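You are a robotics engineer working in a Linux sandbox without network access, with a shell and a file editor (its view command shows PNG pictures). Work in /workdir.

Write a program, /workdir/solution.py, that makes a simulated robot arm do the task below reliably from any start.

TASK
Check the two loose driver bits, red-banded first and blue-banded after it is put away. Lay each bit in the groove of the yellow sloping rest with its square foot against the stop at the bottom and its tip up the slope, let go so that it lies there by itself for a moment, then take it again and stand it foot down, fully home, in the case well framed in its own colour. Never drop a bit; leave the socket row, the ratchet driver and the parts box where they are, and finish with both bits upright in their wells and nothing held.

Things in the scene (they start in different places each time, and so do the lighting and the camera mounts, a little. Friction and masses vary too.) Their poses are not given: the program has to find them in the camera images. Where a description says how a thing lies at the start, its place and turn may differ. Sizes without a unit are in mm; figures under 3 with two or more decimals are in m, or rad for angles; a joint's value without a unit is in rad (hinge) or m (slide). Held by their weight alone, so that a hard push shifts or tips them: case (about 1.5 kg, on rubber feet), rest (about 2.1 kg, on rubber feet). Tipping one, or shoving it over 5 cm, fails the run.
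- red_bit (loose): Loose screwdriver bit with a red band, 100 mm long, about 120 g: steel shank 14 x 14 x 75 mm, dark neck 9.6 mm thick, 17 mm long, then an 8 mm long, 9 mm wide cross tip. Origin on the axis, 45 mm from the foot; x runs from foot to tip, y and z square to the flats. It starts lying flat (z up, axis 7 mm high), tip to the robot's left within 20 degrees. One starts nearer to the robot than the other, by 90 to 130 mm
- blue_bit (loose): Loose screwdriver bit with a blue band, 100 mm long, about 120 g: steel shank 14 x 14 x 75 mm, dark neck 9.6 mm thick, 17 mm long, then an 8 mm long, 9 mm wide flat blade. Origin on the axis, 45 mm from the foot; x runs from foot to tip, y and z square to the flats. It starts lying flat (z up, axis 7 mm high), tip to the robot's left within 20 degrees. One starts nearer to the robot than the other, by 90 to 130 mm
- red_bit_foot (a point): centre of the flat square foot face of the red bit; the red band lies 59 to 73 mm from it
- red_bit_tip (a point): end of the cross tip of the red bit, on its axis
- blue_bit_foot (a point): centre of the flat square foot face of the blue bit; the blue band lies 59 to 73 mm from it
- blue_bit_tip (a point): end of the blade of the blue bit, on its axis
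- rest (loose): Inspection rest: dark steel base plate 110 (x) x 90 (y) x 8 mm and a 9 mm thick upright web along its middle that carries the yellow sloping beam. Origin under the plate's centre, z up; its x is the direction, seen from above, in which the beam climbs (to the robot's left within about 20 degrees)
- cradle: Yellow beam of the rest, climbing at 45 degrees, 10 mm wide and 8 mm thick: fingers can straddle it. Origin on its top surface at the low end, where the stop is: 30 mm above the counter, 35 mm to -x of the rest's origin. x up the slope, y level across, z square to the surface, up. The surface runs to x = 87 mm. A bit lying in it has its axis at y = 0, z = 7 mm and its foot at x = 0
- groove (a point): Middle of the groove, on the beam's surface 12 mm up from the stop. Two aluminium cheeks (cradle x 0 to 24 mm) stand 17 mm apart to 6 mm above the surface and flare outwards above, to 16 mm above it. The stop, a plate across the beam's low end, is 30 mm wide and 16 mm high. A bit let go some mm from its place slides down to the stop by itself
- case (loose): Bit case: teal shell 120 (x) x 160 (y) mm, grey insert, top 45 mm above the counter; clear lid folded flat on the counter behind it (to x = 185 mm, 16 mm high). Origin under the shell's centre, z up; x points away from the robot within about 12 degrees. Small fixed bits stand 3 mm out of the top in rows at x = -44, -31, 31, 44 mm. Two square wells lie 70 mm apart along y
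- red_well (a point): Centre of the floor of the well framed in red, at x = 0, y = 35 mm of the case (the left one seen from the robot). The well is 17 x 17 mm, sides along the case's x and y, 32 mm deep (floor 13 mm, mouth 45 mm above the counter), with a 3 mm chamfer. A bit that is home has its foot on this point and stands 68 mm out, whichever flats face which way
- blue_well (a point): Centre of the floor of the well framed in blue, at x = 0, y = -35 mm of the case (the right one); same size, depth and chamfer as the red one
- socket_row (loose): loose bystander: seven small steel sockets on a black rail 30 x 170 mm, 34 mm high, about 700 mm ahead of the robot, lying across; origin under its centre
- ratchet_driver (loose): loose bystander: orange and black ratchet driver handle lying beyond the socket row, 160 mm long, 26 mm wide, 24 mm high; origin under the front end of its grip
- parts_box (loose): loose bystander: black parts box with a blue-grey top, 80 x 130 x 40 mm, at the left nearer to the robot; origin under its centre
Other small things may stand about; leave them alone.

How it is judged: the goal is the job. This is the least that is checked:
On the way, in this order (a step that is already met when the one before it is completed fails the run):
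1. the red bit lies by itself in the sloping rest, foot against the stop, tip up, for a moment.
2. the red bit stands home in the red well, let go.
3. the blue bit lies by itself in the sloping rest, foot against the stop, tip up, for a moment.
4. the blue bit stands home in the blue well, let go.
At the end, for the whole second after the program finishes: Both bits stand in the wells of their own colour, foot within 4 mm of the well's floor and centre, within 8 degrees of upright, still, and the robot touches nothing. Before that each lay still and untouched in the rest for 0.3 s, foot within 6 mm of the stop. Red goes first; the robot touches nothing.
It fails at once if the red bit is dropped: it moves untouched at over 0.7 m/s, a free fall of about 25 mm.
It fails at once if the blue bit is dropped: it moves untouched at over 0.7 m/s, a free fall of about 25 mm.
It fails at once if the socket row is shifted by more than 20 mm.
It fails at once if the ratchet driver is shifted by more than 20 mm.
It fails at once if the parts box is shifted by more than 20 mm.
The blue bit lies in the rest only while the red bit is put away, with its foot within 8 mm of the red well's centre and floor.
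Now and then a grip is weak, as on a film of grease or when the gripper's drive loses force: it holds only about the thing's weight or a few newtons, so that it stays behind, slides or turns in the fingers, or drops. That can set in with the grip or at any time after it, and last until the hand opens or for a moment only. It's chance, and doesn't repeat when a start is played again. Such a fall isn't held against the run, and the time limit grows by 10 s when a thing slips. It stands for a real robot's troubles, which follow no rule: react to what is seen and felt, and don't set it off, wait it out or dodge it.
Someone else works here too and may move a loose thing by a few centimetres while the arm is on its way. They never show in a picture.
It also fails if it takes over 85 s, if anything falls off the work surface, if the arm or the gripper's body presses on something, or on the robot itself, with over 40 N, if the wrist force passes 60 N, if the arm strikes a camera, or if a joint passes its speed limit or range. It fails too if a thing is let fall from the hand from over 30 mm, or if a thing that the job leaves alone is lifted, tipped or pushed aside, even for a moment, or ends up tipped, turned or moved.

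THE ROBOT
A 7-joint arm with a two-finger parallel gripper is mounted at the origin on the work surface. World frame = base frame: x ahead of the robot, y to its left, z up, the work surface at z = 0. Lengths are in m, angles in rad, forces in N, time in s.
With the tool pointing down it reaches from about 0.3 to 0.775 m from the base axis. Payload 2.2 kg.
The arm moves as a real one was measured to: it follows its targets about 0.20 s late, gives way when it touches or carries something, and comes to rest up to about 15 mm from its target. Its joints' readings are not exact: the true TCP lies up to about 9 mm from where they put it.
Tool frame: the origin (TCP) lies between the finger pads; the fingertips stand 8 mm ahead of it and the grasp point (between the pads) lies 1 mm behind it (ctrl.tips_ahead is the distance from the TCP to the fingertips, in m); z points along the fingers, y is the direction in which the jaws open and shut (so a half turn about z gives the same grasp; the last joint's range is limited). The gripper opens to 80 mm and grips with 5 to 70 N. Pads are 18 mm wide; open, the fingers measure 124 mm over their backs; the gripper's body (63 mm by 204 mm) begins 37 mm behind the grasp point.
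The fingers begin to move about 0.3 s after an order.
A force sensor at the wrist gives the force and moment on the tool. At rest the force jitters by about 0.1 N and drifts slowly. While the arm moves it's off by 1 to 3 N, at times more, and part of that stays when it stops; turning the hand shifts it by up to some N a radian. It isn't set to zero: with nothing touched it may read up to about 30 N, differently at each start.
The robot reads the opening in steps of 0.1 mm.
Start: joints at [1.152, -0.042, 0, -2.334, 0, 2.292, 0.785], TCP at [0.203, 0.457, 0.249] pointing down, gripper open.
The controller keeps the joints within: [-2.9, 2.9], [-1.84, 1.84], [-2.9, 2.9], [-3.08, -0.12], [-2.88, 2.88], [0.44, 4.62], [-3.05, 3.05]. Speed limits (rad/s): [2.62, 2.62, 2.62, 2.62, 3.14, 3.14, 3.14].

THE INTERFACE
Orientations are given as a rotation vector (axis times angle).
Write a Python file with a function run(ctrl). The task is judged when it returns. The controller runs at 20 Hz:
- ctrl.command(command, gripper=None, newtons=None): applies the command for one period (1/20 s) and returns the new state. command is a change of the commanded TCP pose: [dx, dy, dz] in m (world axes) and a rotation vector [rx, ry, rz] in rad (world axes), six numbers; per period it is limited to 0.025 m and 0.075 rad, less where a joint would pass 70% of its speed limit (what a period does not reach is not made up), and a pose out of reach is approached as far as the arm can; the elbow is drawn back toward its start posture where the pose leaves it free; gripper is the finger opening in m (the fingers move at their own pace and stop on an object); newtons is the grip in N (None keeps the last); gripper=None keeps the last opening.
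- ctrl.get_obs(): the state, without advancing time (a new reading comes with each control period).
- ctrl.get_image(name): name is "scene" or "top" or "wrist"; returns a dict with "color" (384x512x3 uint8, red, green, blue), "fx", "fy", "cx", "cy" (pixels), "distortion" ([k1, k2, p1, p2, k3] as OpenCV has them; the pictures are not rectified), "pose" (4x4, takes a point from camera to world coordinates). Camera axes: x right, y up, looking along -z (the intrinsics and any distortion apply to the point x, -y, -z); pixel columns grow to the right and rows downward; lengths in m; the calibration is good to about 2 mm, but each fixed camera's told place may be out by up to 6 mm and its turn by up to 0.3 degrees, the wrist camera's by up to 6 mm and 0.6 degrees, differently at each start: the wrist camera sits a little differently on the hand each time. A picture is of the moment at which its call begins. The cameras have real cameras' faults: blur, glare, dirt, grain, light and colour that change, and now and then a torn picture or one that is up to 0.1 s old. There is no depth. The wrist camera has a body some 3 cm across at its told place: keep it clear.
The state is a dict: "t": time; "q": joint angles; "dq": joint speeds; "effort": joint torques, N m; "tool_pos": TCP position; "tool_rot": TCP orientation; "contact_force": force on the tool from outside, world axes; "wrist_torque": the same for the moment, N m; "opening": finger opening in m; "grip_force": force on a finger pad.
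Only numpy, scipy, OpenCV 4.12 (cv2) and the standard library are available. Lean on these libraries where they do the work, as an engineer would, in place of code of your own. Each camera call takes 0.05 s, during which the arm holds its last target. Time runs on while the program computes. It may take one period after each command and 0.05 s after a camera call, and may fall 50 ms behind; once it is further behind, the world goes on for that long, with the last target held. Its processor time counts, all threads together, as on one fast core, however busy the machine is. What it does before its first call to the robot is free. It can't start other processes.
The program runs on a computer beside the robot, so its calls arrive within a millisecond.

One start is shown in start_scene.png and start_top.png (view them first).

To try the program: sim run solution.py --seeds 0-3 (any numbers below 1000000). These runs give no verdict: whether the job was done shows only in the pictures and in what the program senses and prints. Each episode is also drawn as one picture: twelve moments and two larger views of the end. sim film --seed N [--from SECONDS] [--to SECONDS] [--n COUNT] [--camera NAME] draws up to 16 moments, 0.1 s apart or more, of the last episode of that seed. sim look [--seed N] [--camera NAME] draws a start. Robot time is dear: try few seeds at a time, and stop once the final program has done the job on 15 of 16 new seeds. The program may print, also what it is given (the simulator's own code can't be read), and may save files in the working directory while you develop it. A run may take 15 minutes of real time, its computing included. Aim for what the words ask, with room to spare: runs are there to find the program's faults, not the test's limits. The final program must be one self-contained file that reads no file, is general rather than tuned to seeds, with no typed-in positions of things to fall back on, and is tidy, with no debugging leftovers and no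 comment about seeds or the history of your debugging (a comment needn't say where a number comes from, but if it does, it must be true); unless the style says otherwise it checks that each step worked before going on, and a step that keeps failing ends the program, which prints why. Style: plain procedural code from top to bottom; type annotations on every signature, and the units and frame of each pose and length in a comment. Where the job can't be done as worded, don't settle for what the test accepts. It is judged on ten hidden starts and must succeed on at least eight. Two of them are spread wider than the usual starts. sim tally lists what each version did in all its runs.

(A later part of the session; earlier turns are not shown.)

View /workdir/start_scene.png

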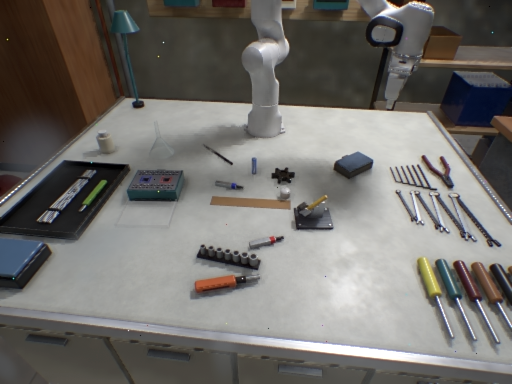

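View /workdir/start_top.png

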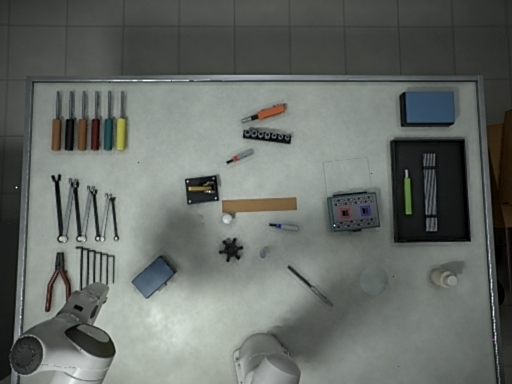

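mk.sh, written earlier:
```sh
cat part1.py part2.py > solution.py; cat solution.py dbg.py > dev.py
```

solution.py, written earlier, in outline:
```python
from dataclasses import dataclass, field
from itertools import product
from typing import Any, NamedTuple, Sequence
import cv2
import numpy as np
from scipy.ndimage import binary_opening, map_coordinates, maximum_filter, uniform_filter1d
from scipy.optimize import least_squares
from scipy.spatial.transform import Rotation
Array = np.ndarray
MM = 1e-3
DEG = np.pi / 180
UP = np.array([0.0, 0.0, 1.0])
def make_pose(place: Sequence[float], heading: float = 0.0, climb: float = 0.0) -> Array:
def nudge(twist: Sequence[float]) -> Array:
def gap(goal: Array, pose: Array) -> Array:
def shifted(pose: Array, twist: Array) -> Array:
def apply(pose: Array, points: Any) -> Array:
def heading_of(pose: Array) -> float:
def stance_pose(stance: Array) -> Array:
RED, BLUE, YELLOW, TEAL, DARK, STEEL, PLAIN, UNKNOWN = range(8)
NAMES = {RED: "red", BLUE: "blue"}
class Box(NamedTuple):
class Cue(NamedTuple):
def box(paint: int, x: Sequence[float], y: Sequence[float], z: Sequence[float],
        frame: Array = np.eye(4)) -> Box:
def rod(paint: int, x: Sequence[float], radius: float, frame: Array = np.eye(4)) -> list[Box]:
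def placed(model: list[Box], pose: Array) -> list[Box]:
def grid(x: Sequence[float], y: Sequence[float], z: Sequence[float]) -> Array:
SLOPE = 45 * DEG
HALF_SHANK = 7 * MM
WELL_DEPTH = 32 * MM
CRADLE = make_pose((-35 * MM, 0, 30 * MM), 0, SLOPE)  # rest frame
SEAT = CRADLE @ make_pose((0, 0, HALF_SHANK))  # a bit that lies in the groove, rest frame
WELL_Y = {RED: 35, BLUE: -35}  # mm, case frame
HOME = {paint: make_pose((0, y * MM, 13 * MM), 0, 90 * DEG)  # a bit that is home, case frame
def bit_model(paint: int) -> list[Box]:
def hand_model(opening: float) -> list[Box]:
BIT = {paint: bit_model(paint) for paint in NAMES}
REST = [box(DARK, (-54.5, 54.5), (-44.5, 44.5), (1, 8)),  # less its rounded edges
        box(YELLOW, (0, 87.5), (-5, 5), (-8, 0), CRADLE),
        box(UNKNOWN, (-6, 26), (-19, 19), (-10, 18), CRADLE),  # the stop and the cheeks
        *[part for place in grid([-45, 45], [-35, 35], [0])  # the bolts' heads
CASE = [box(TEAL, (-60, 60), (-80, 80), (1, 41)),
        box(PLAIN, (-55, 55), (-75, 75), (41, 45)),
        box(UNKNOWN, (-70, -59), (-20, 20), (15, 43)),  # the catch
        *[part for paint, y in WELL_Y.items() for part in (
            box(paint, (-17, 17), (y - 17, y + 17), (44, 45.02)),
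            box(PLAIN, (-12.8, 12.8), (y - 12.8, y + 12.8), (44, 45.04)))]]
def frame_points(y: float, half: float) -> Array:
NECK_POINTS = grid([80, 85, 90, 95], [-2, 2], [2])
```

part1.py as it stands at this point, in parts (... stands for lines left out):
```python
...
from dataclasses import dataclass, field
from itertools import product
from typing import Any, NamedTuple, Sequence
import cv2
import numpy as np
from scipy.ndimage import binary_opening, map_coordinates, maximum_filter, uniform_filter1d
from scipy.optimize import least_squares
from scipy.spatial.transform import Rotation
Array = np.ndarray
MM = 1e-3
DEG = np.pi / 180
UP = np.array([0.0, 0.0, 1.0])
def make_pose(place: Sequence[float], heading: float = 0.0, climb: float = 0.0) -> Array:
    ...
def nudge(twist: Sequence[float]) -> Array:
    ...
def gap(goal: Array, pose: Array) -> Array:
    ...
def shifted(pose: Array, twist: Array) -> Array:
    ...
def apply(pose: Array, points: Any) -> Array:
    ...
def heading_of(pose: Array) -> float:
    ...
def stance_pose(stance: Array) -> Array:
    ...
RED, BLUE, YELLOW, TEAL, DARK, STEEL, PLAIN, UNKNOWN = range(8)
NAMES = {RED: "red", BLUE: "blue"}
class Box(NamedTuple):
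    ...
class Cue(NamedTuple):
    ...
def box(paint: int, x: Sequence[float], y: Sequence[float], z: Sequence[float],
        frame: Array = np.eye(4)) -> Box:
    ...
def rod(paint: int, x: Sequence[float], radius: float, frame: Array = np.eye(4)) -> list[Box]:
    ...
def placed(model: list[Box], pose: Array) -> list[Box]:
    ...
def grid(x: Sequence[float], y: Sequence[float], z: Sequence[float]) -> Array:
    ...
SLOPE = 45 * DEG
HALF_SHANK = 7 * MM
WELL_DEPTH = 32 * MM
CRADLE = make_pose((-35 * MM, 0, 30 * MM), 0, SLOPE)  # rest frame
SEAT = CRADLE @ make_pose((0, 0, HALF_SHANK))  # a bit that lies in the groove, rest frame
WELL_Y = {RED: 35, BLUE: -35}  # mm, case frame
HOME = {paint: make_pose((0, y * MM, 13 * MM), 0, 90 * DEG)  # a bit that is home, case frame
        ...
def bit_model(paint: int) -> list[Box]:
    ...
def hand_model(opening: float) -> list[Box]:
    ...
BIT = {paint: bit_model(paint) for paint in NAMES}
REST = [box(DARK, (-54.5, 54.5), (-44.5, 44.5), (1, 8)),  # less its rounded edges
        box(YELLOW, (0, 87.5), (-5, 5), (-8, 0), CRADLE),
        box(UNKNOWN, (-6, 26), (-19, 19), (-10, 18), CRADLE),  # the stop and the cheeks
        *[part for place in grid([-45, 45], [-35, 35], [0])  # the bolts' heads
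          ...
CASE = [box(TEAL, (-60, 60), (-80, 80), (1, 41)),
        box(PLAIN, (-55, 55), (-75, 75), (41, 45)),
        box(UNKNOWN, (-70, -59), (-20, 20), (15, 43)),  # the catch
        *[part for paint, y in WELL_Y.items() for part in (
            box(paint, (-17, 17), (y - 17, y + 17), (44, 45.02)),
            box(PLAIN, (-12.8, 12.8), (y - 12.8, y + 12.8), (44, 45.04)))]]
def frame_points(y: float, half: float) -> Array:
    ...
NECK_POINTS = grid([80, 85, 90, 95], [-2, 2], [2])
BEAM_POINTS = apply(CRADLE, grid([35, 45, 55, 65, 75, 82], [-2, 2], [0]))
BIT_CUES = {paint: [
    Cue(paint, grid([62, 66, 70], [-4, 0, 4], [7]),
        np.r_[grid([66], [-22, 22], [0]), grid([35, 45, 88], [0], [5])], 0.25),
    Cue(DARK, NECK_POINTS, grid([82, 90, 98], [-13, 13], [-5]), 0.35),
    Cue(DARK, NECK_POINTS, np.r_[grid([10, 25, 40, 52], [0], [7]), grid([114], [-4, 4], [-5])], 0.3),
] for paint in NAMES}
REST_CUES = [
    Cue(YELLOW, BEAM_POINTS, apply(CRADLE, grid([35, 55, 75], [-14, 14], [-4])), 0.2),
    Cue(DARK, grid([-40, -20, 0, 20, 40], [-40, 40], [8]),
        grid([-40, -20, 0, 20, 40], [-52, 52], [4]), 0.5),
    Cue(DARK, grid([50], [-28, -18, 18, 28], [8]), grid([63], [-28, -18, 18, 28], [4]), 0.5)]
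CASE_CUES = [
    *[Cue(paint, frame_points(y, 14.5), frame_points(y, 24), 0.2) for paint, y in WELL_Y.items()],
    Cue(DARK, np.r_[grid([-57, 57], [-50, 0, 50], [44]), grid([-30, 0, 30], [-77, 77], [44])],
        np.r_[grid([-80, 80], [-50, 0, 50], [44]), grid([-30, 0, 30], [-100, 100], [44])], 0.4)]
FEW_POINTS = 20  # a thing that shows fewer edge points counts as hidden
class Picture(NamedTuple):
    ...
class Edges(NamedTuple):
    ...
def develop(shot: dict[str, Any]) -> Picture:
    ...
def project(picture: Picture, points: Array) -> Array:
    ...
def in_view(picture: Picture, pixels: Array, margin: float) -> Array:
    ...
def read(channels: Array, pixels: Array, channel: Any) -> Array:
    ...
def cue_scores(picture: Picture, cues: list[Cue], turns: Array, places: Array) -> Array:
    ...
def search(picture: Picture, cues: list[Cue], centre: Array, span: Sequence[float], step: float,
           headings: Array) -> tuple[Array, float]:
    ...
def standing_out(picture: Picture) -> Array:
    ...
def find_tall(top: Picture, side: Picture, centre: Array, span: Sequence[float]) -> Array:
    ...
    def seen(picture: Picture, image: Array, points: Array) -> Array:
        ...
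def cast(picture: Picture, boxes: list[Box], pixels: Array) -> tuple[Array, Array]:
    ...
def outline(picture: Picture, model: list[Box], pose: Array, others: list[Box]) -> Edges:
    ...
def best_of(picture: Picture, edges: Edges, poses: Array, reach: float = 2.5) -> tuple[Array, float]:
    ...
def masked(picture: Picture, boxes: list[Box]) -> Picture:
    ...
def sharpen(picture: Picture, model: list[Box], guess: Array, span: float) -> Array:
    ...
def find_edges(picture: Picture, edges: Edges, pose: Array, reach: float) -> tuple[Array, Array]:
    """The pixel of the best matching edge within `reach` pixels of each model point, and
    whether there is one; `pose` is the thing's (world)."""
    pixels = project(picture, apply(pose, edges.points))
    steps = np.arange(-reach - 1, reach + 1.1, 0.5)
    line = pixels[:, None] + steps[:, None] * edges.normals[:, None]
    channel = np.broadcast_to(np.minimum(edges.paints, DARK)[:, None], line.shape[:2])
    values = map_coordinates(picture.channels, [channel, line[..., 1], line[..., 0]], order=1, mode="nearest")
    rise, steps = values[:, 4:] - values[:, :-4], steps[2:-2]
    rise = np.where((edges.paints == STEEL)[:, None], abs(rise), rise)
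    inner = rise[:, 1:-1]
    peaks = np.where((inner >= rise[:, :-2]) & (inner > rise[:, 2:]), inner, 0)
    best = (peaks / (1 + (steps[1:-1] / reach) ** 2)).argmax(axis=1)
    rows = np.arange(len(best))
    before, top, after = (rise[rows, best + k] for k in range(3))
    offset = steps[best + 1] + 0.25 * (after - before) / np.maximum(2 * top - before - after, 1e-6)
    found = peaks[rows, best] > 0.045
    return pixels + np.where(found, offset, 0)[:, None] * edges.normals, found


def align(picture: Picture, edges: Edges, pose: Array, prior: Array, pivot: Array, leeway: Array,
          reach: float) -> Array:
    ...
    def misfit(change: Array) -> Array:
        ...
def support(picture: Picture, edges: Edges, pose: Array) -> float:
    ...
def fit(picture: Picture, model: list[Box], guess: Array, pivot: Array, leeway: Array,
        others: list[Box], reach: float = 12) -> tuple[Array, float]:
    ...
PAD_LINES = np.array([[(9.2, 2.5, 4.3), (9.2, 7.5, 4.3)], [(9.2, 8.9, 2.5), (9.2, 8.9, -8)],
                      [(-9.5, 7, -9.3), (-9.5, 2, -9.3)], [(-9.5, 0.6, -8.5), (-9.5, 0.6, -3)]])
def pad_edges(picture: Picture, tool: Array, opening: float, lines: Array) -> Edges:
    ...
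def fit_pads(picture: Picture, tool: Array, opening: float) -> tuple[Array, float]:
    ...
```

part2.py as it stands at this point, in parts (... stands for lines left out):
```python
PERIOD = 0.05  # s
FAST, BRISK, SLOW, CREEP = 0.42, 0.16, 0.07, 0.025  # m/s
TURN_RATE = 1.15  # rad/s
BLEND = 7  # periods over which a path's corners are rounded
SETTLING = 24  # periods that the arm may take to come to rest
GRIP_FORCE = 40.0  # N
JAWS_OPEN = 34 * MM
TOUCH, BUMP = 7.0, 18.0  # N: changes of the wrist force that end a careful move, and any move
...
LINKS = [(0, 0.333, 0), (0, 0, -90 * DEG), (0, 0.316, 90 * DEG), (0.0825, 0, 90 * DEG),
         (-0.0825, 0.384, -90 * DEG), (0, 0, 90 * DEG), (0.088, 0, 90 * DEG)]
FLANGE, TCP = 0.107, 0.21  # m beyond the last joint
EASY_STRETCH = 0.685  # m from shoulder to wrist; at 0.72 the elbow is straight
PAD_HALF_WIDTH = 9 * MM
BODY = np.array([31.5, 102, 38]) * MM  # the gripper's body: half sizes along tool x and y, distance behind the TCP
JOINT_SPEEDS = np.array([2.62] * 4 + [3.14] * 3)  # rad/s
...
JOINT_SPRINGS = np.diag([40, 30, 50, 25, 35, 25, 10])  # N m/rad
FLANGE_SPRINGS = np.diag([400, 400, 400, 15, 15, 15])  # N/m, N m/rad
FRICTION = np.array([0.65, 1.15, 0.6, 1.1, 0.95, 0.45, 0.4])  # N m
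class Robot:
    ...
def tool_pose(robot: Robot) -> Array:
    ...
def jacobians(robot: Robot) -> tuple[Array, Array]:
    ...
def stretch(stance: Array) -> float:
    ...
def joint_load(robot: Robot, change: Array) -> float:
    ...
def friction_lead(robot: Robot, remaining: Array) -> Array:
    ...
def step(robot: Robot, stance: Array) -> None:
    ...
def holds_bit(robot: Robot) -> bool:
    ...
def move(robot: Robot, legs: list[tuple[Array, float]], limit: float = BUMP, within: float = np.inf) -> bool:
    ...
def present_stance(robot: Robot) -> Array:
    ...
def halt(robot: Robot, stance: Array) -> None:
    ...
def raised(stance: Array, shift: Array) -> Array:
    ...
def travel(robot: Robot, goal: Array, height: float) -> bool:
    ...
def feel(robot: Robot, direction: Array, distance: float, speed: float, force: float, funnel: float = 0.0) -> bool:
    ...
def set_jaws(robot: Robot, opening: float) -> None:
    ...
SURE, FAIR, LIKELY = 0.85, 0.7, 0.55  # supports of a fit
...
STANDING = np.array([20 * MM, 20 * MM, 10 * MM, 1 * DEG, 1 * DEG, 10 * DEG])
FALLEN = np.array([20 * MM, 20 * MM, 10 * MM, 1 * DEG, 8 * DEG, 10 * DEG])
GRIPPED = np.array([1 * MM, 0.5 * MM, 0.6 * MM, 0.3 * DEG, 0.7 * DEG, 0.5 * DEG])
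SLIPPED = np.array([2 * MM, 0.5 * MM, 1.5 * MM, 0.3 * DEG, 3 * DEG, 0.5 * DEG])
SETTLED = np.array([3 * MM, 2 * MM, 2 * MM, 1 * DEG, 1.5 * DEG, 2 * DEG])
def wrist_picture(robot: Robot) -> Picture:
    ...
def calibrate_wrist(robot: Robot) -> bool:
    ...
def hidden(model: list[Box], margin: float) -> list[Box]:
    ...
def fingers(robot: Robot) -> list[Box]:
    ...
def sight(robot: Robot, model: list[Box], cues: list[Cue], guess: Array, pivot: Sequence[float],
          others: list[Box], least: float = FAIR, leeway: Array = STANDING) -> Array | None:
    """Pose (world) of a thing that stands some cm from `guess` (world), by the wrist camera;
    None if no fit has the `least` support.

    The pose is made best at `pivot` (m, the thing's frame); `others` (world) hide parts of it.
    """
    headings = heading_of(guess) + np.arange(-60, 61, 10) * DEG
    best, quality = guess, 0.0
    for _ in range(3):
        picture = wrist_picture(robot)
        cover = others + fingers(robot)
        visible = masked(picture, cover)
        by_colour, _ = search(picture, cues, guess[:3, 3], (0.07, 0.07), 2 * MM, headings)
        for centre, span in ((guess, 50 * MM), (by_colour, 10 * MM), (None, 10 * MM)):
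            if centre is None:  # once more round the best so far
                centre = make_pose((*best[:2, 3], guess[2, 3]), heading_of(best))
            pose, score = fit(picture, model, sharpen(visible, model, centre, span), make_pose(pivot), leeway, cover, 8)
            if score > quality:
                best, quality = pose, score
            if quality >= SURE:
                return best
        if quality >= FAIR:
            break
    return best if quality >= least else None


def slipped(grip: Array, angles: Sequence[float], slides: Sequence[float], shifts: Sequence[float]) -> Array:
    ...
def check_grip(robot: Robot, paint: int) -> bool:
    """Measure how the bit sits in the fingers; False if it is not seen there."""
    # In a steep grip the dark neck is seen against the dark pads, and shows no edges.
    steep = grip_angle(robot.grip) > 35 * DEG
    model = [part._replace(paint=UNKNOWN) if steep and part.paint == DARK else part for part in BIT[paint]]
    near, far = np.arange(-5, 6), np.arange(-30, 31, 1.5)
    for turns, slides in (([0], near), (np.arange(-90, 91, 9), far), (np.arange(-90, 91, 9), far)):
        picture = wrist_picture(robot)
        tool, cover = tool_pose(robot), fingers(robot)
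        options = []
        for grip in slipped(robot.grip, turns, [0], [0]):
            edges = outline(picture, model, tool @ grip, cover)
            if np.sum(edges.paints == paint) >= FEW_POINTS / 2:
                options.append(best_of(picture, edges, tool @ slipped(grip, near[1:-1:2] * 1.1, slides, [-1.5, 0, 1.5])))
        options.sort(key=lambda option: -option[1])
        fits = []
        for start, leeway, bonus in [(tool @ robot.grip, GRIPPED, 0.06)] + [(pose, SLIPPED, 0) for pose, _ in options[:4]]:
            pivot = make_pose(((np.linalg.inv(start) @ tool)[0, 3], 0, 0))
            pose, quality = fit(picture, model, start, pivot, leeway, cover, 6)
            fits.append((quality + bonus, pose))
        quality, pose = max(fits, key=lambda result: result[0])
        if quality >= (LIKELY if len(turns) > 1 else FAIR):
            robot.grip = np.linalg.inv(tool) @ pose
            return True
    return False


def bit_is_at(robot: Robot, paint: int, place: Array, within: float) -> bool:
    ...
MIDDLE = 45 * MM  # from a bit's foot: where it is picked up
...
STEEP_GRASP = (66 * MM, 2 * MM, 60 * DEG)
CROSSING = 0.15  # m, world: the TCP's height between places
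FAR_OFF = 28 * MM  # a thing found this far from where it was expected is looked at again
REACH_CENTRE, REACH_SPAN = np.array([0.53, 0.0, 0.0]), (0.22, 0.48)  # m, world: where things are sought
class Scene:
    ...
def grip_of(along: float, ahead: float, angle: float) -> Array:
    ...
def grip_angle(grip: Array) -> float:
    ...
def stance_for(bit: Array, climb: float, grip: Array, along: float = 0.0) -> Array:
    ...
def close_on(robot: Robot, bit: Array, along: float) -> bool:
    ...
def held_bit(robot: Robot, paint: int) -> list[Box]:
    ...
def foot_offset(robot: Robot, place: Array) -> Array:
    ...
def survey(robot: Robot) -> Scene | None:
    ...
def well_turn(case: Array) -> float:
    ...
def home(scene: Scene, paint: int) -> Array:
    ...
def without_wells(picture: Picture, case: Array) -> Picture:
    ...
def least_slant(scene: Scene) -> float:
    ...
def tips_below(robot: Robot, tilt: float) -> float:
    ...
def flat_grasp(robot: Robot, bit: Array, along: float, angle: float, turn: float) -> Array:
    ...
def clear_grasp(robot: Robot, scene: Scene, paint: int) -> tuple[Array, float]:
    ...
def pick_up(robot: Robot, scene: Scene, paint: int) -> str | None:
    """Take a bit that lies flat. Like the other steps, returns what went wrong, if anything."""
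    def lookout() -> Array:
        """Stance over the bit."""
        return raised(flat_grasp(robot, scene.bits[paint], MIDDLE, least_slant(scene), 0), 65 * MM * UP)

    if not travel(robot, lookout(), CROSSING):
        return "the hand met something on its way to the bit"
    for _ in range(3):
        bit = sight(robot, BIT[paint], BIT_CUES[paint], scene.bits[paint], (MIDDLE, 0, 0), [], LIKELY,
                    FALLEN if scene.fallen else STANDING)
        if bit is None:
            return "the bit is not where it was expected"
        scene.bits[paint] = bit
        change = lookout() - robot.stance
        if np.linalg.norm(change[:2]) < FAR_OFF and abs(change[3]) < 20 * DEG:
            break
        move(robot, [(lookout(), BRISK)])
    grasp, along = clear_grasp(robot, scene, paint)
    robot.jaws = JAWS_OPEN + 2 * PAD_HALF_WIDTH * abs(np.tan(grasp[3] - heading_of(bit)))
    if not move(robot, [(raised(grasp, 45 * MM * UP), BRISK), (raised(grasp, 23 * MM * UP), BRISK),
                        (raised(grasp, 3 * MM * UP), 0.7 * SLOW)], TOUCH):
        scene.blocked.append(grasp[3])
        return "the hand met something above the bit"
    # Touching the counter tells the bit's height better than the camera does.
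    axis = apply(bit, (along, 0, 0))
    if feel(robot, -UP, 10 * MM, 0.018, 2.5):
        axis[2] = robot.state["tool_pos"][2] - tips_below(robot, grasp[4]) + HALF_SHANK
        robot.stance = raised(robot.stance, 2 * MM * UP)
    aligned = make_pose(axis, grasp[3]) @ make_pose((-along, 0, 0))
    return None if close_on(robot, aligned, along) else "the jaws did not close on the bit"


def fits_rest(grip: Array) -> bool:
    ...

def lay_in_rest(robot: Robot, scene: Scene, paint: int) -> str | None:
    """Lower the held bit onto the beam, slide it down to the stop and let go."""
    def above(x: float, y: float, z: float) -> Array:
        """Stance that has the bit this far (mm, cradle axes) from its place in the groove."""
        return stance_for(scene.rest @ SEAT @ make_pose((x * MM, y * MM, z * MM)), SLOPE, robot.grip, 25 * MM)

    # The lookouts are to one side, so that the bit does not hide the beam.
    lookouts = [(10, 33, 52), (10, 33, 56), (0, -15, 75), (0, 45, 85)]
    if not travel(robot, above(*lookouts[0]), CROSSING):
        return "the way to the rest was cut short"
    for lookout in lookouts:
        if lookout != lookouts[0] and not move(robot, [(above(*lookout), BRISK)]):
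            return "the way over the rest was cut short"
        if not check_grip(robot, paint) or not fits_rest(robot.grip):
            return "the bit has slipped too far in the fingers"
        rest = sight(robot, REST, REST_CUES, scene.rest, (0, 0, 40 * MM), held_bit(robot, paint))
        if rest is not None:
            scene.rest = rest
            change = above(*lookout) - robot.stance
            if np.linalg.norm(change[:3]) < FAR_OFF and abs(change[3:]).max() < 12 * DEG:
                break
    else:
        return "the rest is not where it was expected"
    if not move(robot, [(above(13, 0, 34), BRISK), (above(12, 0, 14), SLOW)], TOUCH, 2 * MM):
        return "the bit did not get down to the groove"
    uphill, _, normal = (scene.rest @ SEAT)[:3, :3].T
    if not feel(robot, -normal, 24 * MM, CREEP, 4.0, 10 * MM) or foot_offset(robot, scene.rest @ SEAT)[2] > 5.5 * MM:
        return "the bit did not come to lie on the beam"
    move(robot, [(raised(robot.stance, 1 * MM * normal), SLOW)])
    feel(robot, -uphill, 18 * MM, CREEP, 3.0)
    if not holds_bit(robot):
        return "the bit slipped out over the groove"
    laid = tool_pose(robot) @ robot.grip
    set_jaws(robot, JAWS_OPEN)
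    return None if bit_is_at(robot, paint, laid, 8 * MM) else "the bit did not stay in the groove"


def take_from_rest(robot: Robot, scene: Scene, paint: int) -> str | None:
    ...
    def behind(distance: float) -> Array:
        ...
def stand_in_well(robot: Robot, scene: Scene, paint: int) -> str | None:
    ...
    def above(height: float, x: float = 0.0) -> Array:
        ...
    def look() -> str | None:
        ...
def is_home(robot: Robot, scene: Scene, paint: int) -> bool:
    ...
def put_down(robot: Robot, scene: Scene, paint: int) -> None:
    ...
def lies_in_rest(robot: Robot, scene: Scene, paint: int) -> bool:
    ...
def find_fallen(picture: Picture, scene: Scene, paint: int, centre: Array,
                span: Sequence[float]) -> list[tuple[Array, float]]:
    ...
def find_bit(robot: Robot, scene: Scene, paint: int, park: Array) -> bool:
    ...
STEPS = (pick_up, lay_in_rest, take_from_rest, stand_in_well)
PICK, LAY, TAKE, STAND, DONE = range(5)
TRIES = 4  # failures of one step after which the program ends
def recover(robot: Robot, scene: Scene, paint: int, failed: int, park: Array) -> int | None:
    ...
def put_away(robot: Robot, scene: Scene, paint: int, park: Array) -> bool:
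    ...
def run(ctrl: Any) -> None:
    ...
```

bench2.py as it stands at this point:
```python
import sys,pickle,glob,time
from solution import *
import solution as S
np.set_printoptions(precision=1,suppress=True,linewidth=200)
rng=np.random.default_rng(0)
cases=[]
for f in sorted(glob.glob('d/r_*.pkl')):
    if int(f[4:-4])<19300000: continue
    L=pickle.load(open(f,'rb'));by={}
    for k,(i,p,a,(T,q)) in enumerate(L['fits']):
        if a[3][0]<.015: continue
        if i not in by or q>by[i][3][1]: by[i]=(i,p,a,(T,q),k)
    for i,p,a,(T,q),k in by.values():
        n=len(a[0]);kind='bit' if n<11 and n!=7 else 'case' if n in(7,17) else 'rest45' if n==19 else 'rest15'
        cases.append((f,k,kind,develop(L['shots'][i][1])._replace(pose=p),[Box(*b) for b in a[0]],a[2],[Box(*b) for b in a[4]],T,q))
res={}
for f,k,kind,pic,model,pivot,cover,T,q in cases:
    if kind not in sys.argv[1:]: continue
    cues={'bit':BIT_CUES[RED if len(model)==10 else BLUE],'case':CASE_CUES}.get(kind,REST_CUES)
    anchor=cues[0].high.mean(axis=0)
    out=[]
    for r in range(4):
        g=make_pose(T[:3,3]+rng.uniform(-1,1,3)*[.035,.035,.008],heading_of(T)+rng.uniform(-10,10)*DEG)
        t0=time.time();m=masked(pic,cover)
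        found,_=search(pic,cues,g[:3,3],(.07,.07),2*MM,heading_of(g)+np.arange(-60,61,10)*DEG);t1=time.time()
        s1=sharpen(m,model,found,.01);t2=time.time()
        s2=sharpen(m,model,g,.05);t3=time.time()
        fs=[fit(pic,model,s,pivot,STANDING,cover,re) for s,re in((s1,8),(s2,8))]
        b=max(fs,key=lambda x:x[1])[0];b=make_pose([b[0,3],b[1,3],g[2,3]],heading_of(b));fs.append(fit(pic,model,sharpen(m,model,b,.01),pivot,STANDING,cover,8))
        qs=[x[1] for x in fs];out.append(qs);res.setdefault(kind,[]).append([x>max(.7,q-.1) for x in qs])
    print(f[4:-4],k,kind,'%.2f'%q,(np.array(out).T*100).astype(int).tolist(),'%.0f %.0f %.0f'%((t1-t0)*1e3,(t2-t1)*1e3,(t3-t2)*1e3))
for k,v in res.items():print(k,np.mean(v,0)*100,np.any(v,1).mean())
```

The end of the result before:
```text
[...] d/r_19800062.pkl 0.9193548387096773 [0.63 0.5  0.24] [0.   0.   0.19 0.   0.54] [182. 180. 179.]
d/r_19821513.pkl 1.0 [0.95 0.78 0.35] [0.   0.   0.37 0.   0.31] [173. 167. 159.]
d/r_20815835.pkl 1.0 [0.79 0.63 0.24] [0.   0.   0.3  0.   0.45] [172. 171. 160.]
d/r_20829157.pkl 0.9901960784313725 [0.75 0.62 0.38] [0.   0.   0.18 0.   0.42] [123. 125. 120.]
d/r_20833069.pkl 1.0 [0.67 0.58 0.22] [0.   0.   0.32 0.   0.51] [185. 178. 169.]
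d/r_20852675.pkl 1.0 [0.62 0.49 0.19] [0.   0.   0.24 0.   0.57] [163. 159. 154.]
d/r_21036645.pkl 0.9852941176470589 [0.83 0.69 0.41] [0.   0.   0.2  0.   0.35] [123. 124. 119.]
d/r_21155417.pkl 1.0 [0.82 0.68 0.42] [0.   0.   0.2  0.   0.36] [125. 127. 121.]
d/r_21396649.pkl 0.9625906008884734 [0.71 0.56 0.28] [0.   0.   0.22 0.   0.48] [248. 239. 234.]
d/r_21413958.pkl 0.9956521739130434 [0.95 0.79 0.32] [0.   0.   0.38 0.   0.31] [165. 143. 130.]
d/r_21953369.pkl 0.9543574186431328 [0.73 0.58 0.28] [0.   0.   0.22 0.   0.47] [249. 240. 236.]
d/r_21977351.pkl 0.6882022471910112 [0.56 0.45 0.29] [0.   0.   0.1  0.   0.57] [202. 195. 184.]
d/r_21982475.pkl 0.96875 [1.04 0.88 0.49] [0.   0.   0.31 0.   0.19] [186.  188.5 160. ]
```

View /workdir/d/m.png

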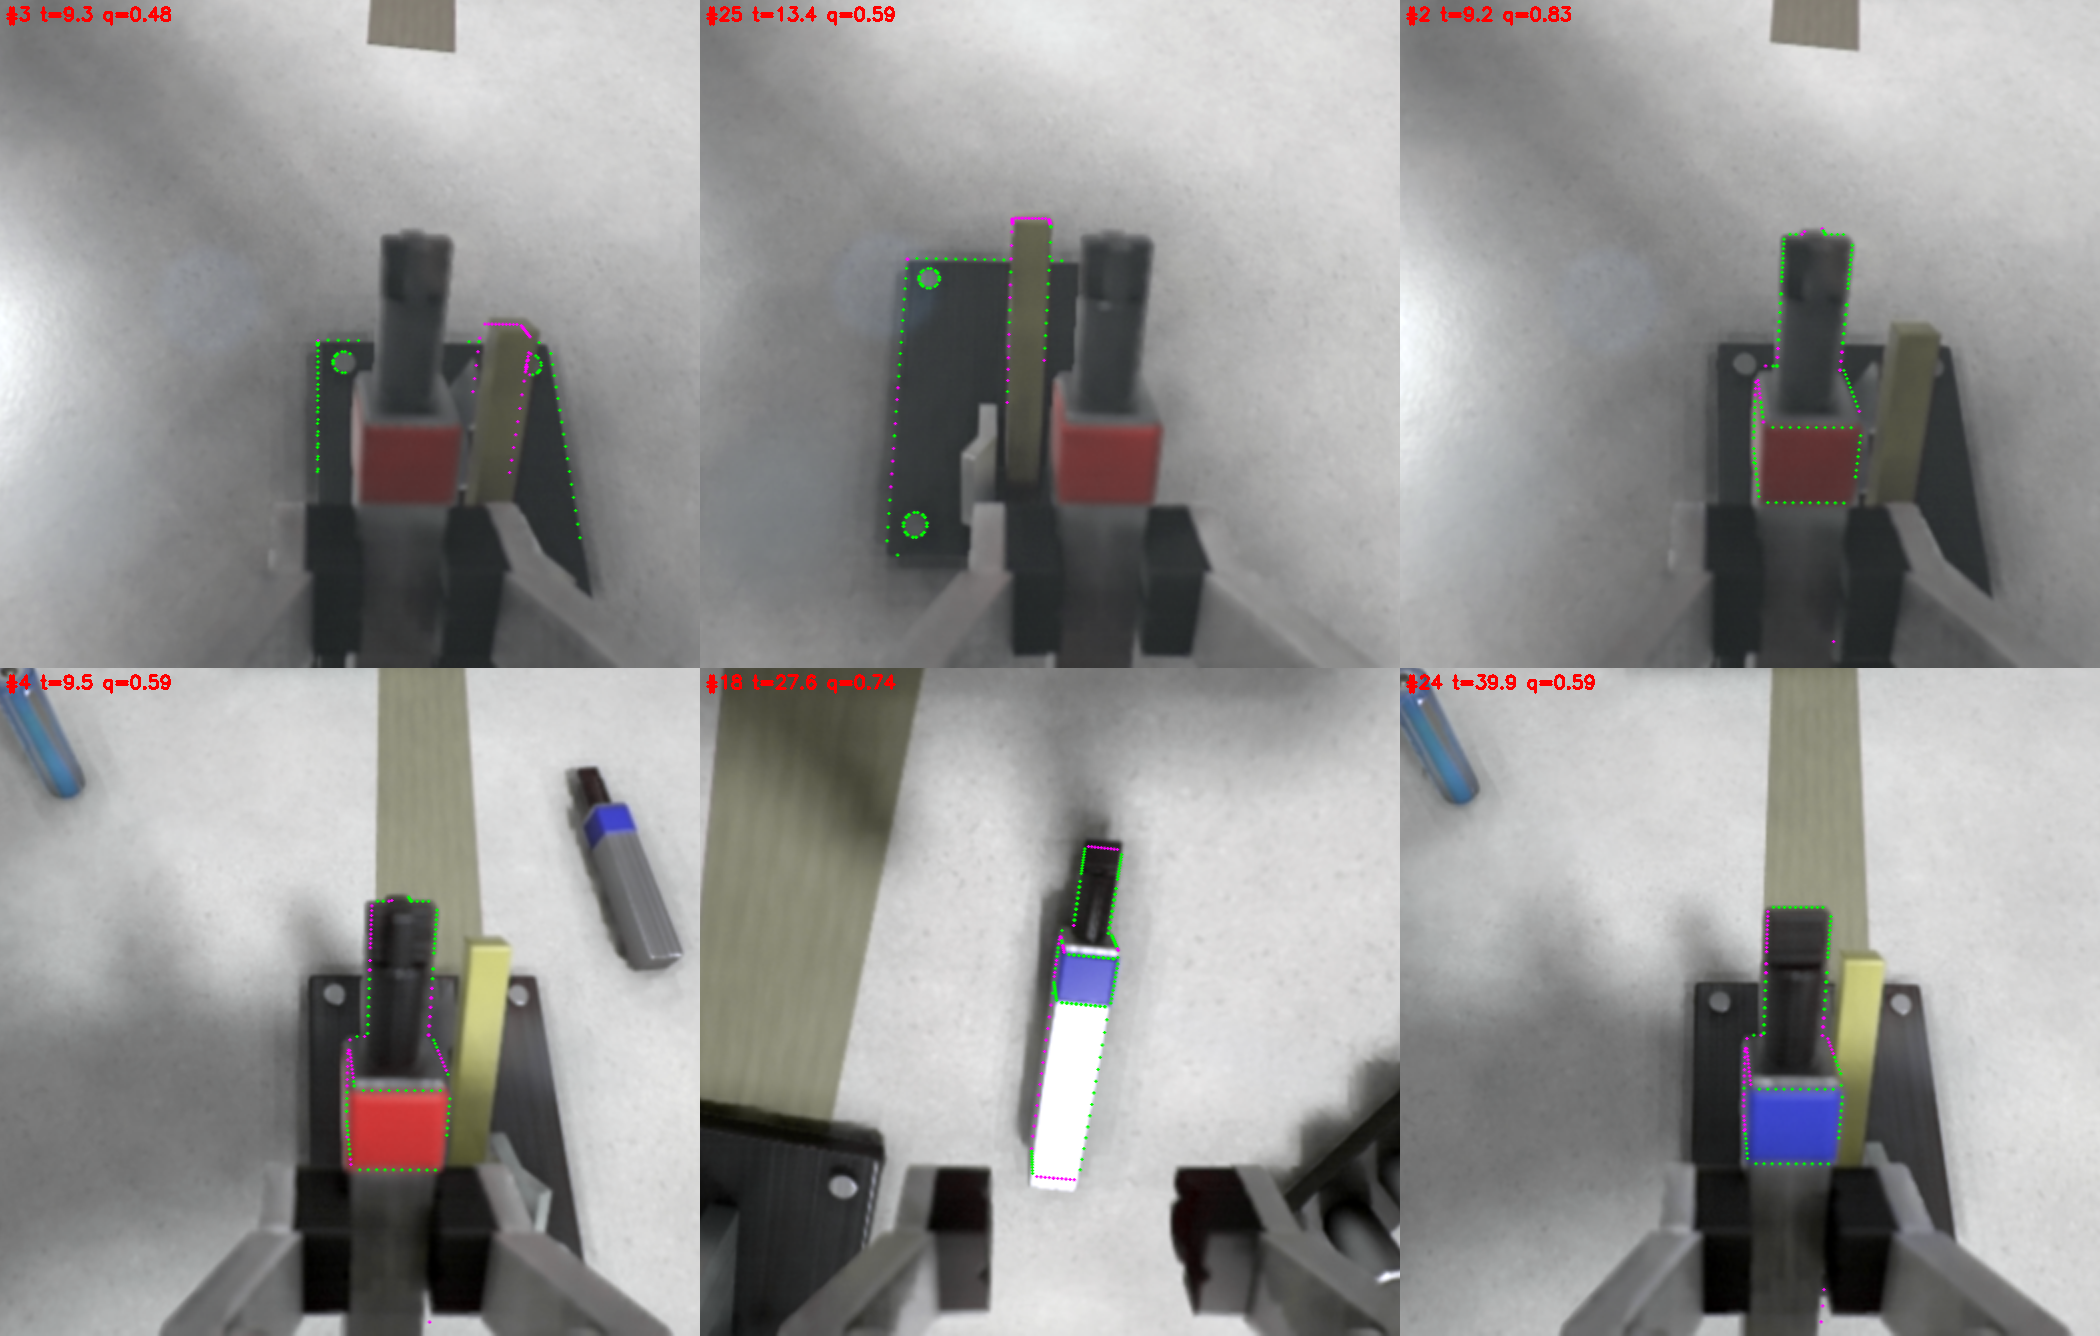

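```bash
cd /workdir && python3 - <<'E'
s=open('part1.py').read()
s=s.replace("    found = peaks[rows, best] > 0.045\n","    found = peaks[rows, best] > np.where(edges.paints < DARK, 0.018, 0.04)\n")
open('part1.py','w').write(s)
s=open('part2.py').read()
s=s.replace("others: list[Box], least: float = FAIR, leeway: Array = STANDING)","others: list[Box], least: float = LIKELY, leeway: Array = STANDING)")
s=s.replace('''    # The lookouts are to one side, so that the bit does not hide the beam.
    lookouts = [(10, 33, 52), (10, 33, 56), (0, -15, 75), (0, 45, 85)]
    if not travel(robot, above(*lookouts[0]), CROSSING):
        return "the way to the rest was cut short"
    for lookout in lookouts:
        if lookout != lookouts[0] and not move(robot, [(above(*lookout), BRISK)]):
''','''    # The lookouts are to one side, so that the bit does not hide the beam.
    lookouts = [(10, 33, 52), (10, 30, 56), (0, -15, 75), (10, 33, 52)]
    if not travel(robot, above(*lookouts[0]), CROSSING):
        return "the way to the rest was cut short"
    for index, lookout in enumerate(lookouts):
        if index and not move(robot, [(above(*lookout), BRISK)]):
''').replace("(0, 0, 40 * MM), held_bit(robot, paint))","(0, 0, 40 * MM), held_bit(robot, paint),\n                     FAIR if index < 2 else LIKELY)")
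s=s.replace('''        fits = []
        for start, leeway, bonus in [(tool @ robot.grip, GRIPPED, 0.06)] + [(pose, SLIPPED, 0) for pose, _ in options[:4]]:
''','''        # A bit that has not turned in the fingers gets the benefit of the doubt.
        starts = [(tool @ robot.grip, GRIPPED, 0.1)] + [(pose, SLIPPED, 0.0) for pose, _ in options[:4]]
        edges = outline(picture, model, tool @ robot.grip, cover)
        if not steep and len(edges.points) >= FEW_POINTS:
            starts.append((best_of(picture, edges, tool @ slipped(robot.grip, [0], near, [0]))[0], GRIPPED, 0.1))
        fits = []
        for start, leeway, bonus in starts:
''')
a=s.index("    grasp, along = clear_grasp(robot, scene, paint)\n    robot.jaws");b=s.index('    aligned = make_pose(axis, grasp[3])')
s=s[:a]+'''    grasp, along = clear_grasp(robot, scene, paint)
    axis, tips = apply(bit, (along, 0, 0)), tips_below(robot, grasp[4])
    ray = axis - (tool_pose(robot) @ robot.camera)[:3, 3]
    near = raised(grasp, max(3 * MM, tips + 9 * MM - grasp[2]) * UP)
    robot.jaws = JAWS_OPEN + 2 * PAD_HALF_WIDTH * abs(np.tan(grasp[3] - heading_of(bit)))
    if not move(robot, [(raised(near, 42 * MM * UP), BRISK), (raised(near, 20 * MM * UP), BRISK),
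                        (near, 0.7 * SLOW)], TOUCH):
        scene.blocked.append(grasp[3])
        return "the hand met something above the bit"
    # Touching the counter tells the bit's distance from the camera better than the picture does.
    if feel(robot, -UP, 18 * MM, 0.018, 2.5):
        axis += ray / ray[2] * (robot.state["tool_pos"][2] - tips + HALF_SHANK - axis[2])
        robot.stance = raised(robot.stance, 2 * MM * UP)
'''+s[b:]
open('part2.py','w').write(s)
E
sh mk.sh; cat > gb.py <<'E'
import sys,pickle,glob
from solution import *
import solution as S
np.set_printoptions(precision=1,suppress=True,linewidth=200)
f0=S.fit;Q=[]
def f1(*a):
    r=f0(*a);Q.append(round(r[1],2));return r
S.fit=f1
for f in sorted(glob.glob('d/r_*.pkl')):
    if int(f[4:-4])<19700000: continue
    L=pickle.load(open(f,'rb'));seen=set();n=0
    for k,(i,p,a,(T,q)) in enumerate(L['fits']):
        if a[3][0]!=GRIPPED[0] or i in seen: continue
        seen.add(i);tool=p@np.linalg.inv(L['camera']);g=np.linalg.inv(tool)@a[1]
        if abs(grip_angle(g))>.6: continue
        n+=1
        if n>3: break
        pic=develop(L['shots'][i][1])._replace(pose=p);S.wrist_picture=lambda r:pic
        st=dict(L['shots'][i][2],tool_pos=tool[:3,3],tool_rot=Rotation.from_matrix(tool[:3,:3]).as_rotvec())
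        r=Robot(None,st,None,None,None,0,grip=g);Q.clear();ok=check_grip(r,RED if len(a[0])==10 else BLUE)
        d=lambda G:np.r_[G[:3,3]*1000,grip_angle(G)/DEG];print(f[4:-4],k,ok,d(g),d(r.grip),Q)
E
OMP_NUM_THREADS=1 python3 gb.py; sed -i 's/<19300000: continue/<19700000: continue/; s/for r in range(4)/for r in range(2)/; s/    if kind not in sys.argv/    if f=="d\/r_21977351.pkl" and k>70: continue\n    if kind not in sys.argv/' bench2.py; OMP_NUM_THREADS=1 python3 bench2.py rest45 | cut -c1-90
```

```text
19783451 3 True [-45.6  -0.    2.8   0.2] [-44.7  -0.1   2.8   0.6] [0.79, 0.82, 0.8]
19783451 17 True [-44.2   0.    2.7   0. ] [-43.9  -0.1   3.2   0.4] [0.86, 0.83, 0.86]
19783451 28 True [-43.9  -0.    3.2   0.4] [-43.9  -0.1   3.7   0.7] [0.8, 0.78, 0.8]
19794889 1 True [-44.6   0.    2.   -0.7] [-43.5  -0.2   2.1  -0.4] [0.83, 0.81, 0.82]
19794889 19 True [-44.8  -0.    2.1  -0.8] [-43.3  -0.2   2.2  -0.7] [0.86, 0.84, 0.86]
19800062 3 True [-44.9   0.    2.1  -0.4] [-44.1  -0.3   2.7  -0.3] [0.89, 0.85, 0.88]
19800062 19 True [-45.5   0.    2.5  -0.6] [-43.7  -0.6   6.   -1.9] [0.25, 0.77, 0.51]
19800062 30 True [-43.7  -0.6   6.   -1.9] [-43.6  -0.5   6.4  -1.6] [0.8, 0.85, 0.8]
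19821513 3 True [-45.4   0.    1.8  -0.6] [-43.5  -0.4   2.   -0.3] [0.81, 0.86, 0.84]
19821513 19 True [-46.    0.    1.7  -0.2] [-44.4  -0.1   2.1   0.2] [0.88, 0.8, 0.89]
19821513 30 True [-44.6  -0.1   2.3   0.1] [-44.7  -0.4   2.7   0.3] [0.95, 0.88, 0.95]
20815835 1 True [-44.8   0.    2.   -0.4] [-43.9  -0.2   2.3  -0.1] [0.82, 0.83, 0.82]
20815835 16 True [-44.6   0.    2.4  -0.4] [-44.   -0.1   2.5  -0.4] [0.95, 0.96, 0.95]
20829157 6 True [-45.4   0.    1.9  -0.2] [-42.4  -0.2   2.1   0.1] [0.56, 0.89, 0.93]
20829157 24 True [-45.3  -0.    2.3  -0.4] [-42.7  -0.2   2.8   0. ] [0.77, 0.83, 0.81]
20833069 3 True [-45.4   0.    2.2  -0.2] [-43.9  -0.3   2.7   0.2] [0.84, 0.84, 0.82]
20833069 19 True [-46.6   0.    2.8  -0.3] [-45.8  -0.4   3.4   0. ] [0.75, 0.79, 0.7]
20852675 6 True [-46.2   0.    2.6  -0.2] [-45.5  -0.4   3.    0.4] [0.86, 0.85, 0.87]
20852675 22 True [-45.9  -0.    2.6  -0.6] [-44.3  -0.1   3.   -0.2] [0.79, 0.78, 0.79]
21036645 9 True [-45.1   0.    3.    0.1] [-43.4  -0.1   3.4   0.4] [0.77, 0.9, 0.84]
21036645 36 True [-44.6   0.    2.3  -0.4] [-41.8  -0.3   2.6  -0.1] [0.75, 0.86, 0.81]
21155417 3 True [-45.2  -0.    2.4  -0. ] [-42.4  -0.1   2.3   0.2] [0.57, 0.89, 0.9]
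21396649 2 True [-45.5  -0.    2.6  -0.1] [-44.3  -0.1   3.   -0. ] [0.86, 0.82, 0.85]
21396649 18 True [-44.2   0.    3.7  -0.1] [-43.7   0.2   3.9   0. ] [0.82, 0.83, 0.82]
21413958 1 True [-46.4   0.    1.7  -0.8] [-43.5   0.2   1.5  -0.6] [0.48, 0.85, 0.84]
21413958 22 True [-44.9  -0.    8.4   5.3] [-44.2   0.1   8.    5.2] [0.8, 0.76, 0.82]
21953369 2 True [-45.7   0.    2.5  -0. ] [-44.2  -0.1   2.9   0. ] [0.9, 0.87, 0.89]
21953369 15 True [-44.9   0.    2.8  -0.1] [-43.9  -0.1   3.2  -0.2] [0.92, 0.88, 0.92]
21977351 1 True [-45.3  -0.    2.5  -0.1] [-41.7  -0.3   2.7   0.2] [0.53, 0.89, 0.91]
21977351 12 True [-41.   -0.2   3.9   1.9] [-41.   -0.3   3.8   1.9] [0.85, 0.84, 0.85]
21977351 23 True [-41.   -0.3   3.9   1.8] [-41.1  -0.6   4.1   1.9] [0.9, 0.89, 0.9]
21982475 1 True [-46.1  -0.    2.6   0.1] [-42.3  -0.1   2.2   0.1] [0.44, 0.62, 0.63]
21982475 3 True [-46.1   0.    2.6   0.1] [-42.2  -0.    2.2   0.1] [0.43, 0.66, 0.64]
21982475 23 True [-45.5   0.    3.2  -0.1] [-42.8  -0.1   3.7  -0.1] [0.37, 0.68, 0.69]
19783451 6 rest45 1.00 [[76, 100], [100, 100], [100, 100]] 24 56 65
19783451 21 rest45 0.49 [[100, 100], [100, 100], [100, 100]] 20 56 66
19783451 24 rest45 0.53 [[100, 100], [100, 100], [100, 100]] 23 60 65
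19783451 27 rest45 0.52 [[100, 100], [100, 100], [100, 100]] 21 57 84
19783451 31 rest45 1.00 [[100, 100], [100, 100], [100, 100]] 20 52 65
19794889 3 rest45 0.98 [[98, 98], [98, 98], [98, 98]] 22 53 63
19794889 22 rest45 1.00 [[100, 100], [100, 100], [100, 100]] 19 52 60
19800062 6 rest45 0.92 [[85, 91], [84, 90], [90, 85]] 21 51 61
19800062 21 rest45 0.38 [[65, 67], [61, 49], [91, 94]] 21 48 59
19800062 24 rest45 0.61 [[100, 71], [100, 100], [100, 100]] 22 48 62
19800062 27 rest45 0.59 [[58, 54], [93, 93], [93, 93]] 26 51 64
19800062 34 rest45 0.82 [[65, 29], [87, 87], [87, 87]] 20 52 63
19821513 5 rest45 0.98 [[99, 99], [99, 99], [97, 99]] 20 50 56
19821513 21 rest45 0.37 [[100, 100], [100, 100], [100, 100]] 20 49 57
19821513 26 rest45 0.21 [[45, 100], [100, 100], [100, 100]] 18 53 58
19821513 29 rest45 0.21 [[100, 100], [100, 100], [100, 100]] 23 49 60
19821513 32 rest45 1.00 [[100, 100], [100, 100], [100, 100]] 19 52 63
20815835 3 rest45 0.98 [[100, 100], [100, 100], [100, 100]] 23 52 65
20815835 18 rest45 1.00 [[100, 100], [100, 100], [100, 100]] 26 54 65
20829157 8 rest45 0.99 [[99, 99], [99, 99], [99, 99]] 17 47 55
20829157 26 rest45 0.99 [[98, 98], [98, 98], [98, 98]] 19 51 60
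20833069 5 rest45 0.97 [[97, 97], [97, 97], [97, 97]] 17 49 64
20833069 21 rest45 1.00 [[100, 100], [100, 100], [100, 100]] 19 49 57
20852675 8 rest45 0.99 [[100, 100], [100, 98], [98, 98]] 19 47 111
20852675 24 rest45 1.00 [[100, 100], [100, 100], [100, 100]] 20 50 62
21036645 11 rest45 0.97 [[97, 97], [97, 97], [97, 97]] 22 51 64
21036645 38 rest45 0.99 [[98, 98], [98, 98], [98, 98]] 22 58 68
21155417 5 rest45 1.00 [[100, 100], [100, 100], [100, 100]] 19 53 63
21396649 4 rest45 0.95 [[94, 94], [94, 94], [94, 95]] 20 56 63
21396649 20 rest45 0.96 [[97, 96], [97, 97], [97, 97]] 23 63 71
21413958 3 rest45 0.94 [[94, 94], [93, 94], [93, 93]] 19 53 63
21413958 24 rest45 1.00 [[99, 99], [99, 99], [99, 99]] 23 53 64
21953369 4 rest45 0.94 [[93, 93], [93, 93], [93, 93]] 19 54 69
21953369 17 rest45 0.95 [[95, 95], [95, 95], [95, 95]] 19 54 64
21977351 3 rest45 0.48 [[97, 98], [97, 98], [98, 98]] 19 53 54
21977351 8 rest45 0.46 [[78, 77], [79, 77], [79, 82]] 24 51 59
21977351 10 rest45 0.45 [[82, 94], [0, 83], [94, 91]] 23 50 65
21977351 14 rest45 0.49 [[97, 97], [97, 97], [97, 97]] 23 55 74
21977351 17 rest45 0.45 [[96, 96], [97, 97], [96, 97]] 22 55 60
21977351 21 rest45 0.47 [[97, 97], [97, 97], [97, 97]] 22 53 64
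21977351 26 rest45 0.60 [[93, 93], [93, 47], [93, 93]] 24 61 72
21977351 28 rest45 0.61 [[96, 96], [96, 28], [96, 96]] 22 55 57
21977351 31 rest45 0.54 [[94, 94], [94, 94], [94, 94]] 26 57 64
21977351 38 rest45 0.63 [[95, 96], [96, 96], [96, 96]] 28 58 71
21977351 39 rest45 0.60 [[95, 95], [95, 95], [94, 95]] 25 60 68
21977351 42 rest45 0.60 [[91, 92], [92, 92], [91, 92]] 28 60 71
21977351 49 rest45 0.51 [[83, 81], [81, 83], [83, 81]] 22 51 65
21977351 52 rest45 0.55 [[80, 81], [34, 52], [81, 82]] 22 47 50
21977351 55 rest45 0.55 [[79, 82], [81, 81], [81, 82]] 19 49 61
21977351 60 rest45 0.52 [[80, 81], [80, 29], [86, 80]] 21 49 47
21977351 62 rest45 0.51 [[98, 98], [97, 96], [82, 97]] 27 51 63
21977351 65 rest45 0.54 [[95, 83], [86, 95], [96, 96]] 20 49 61
21977351 69 rest45 0.68 [[96, 96], [96, 96], [96, 96]] 22 56 66
21982475 8 rest45 0.91 [[38, 91], [92, 92], [92, 91]] 20 59 67
21982475 30 rest45 0.97 [[98, 98], [98, 98], [98, 98]] 19 59 66
rest45 [ 91.8  92.7 100. ] 1.0
```

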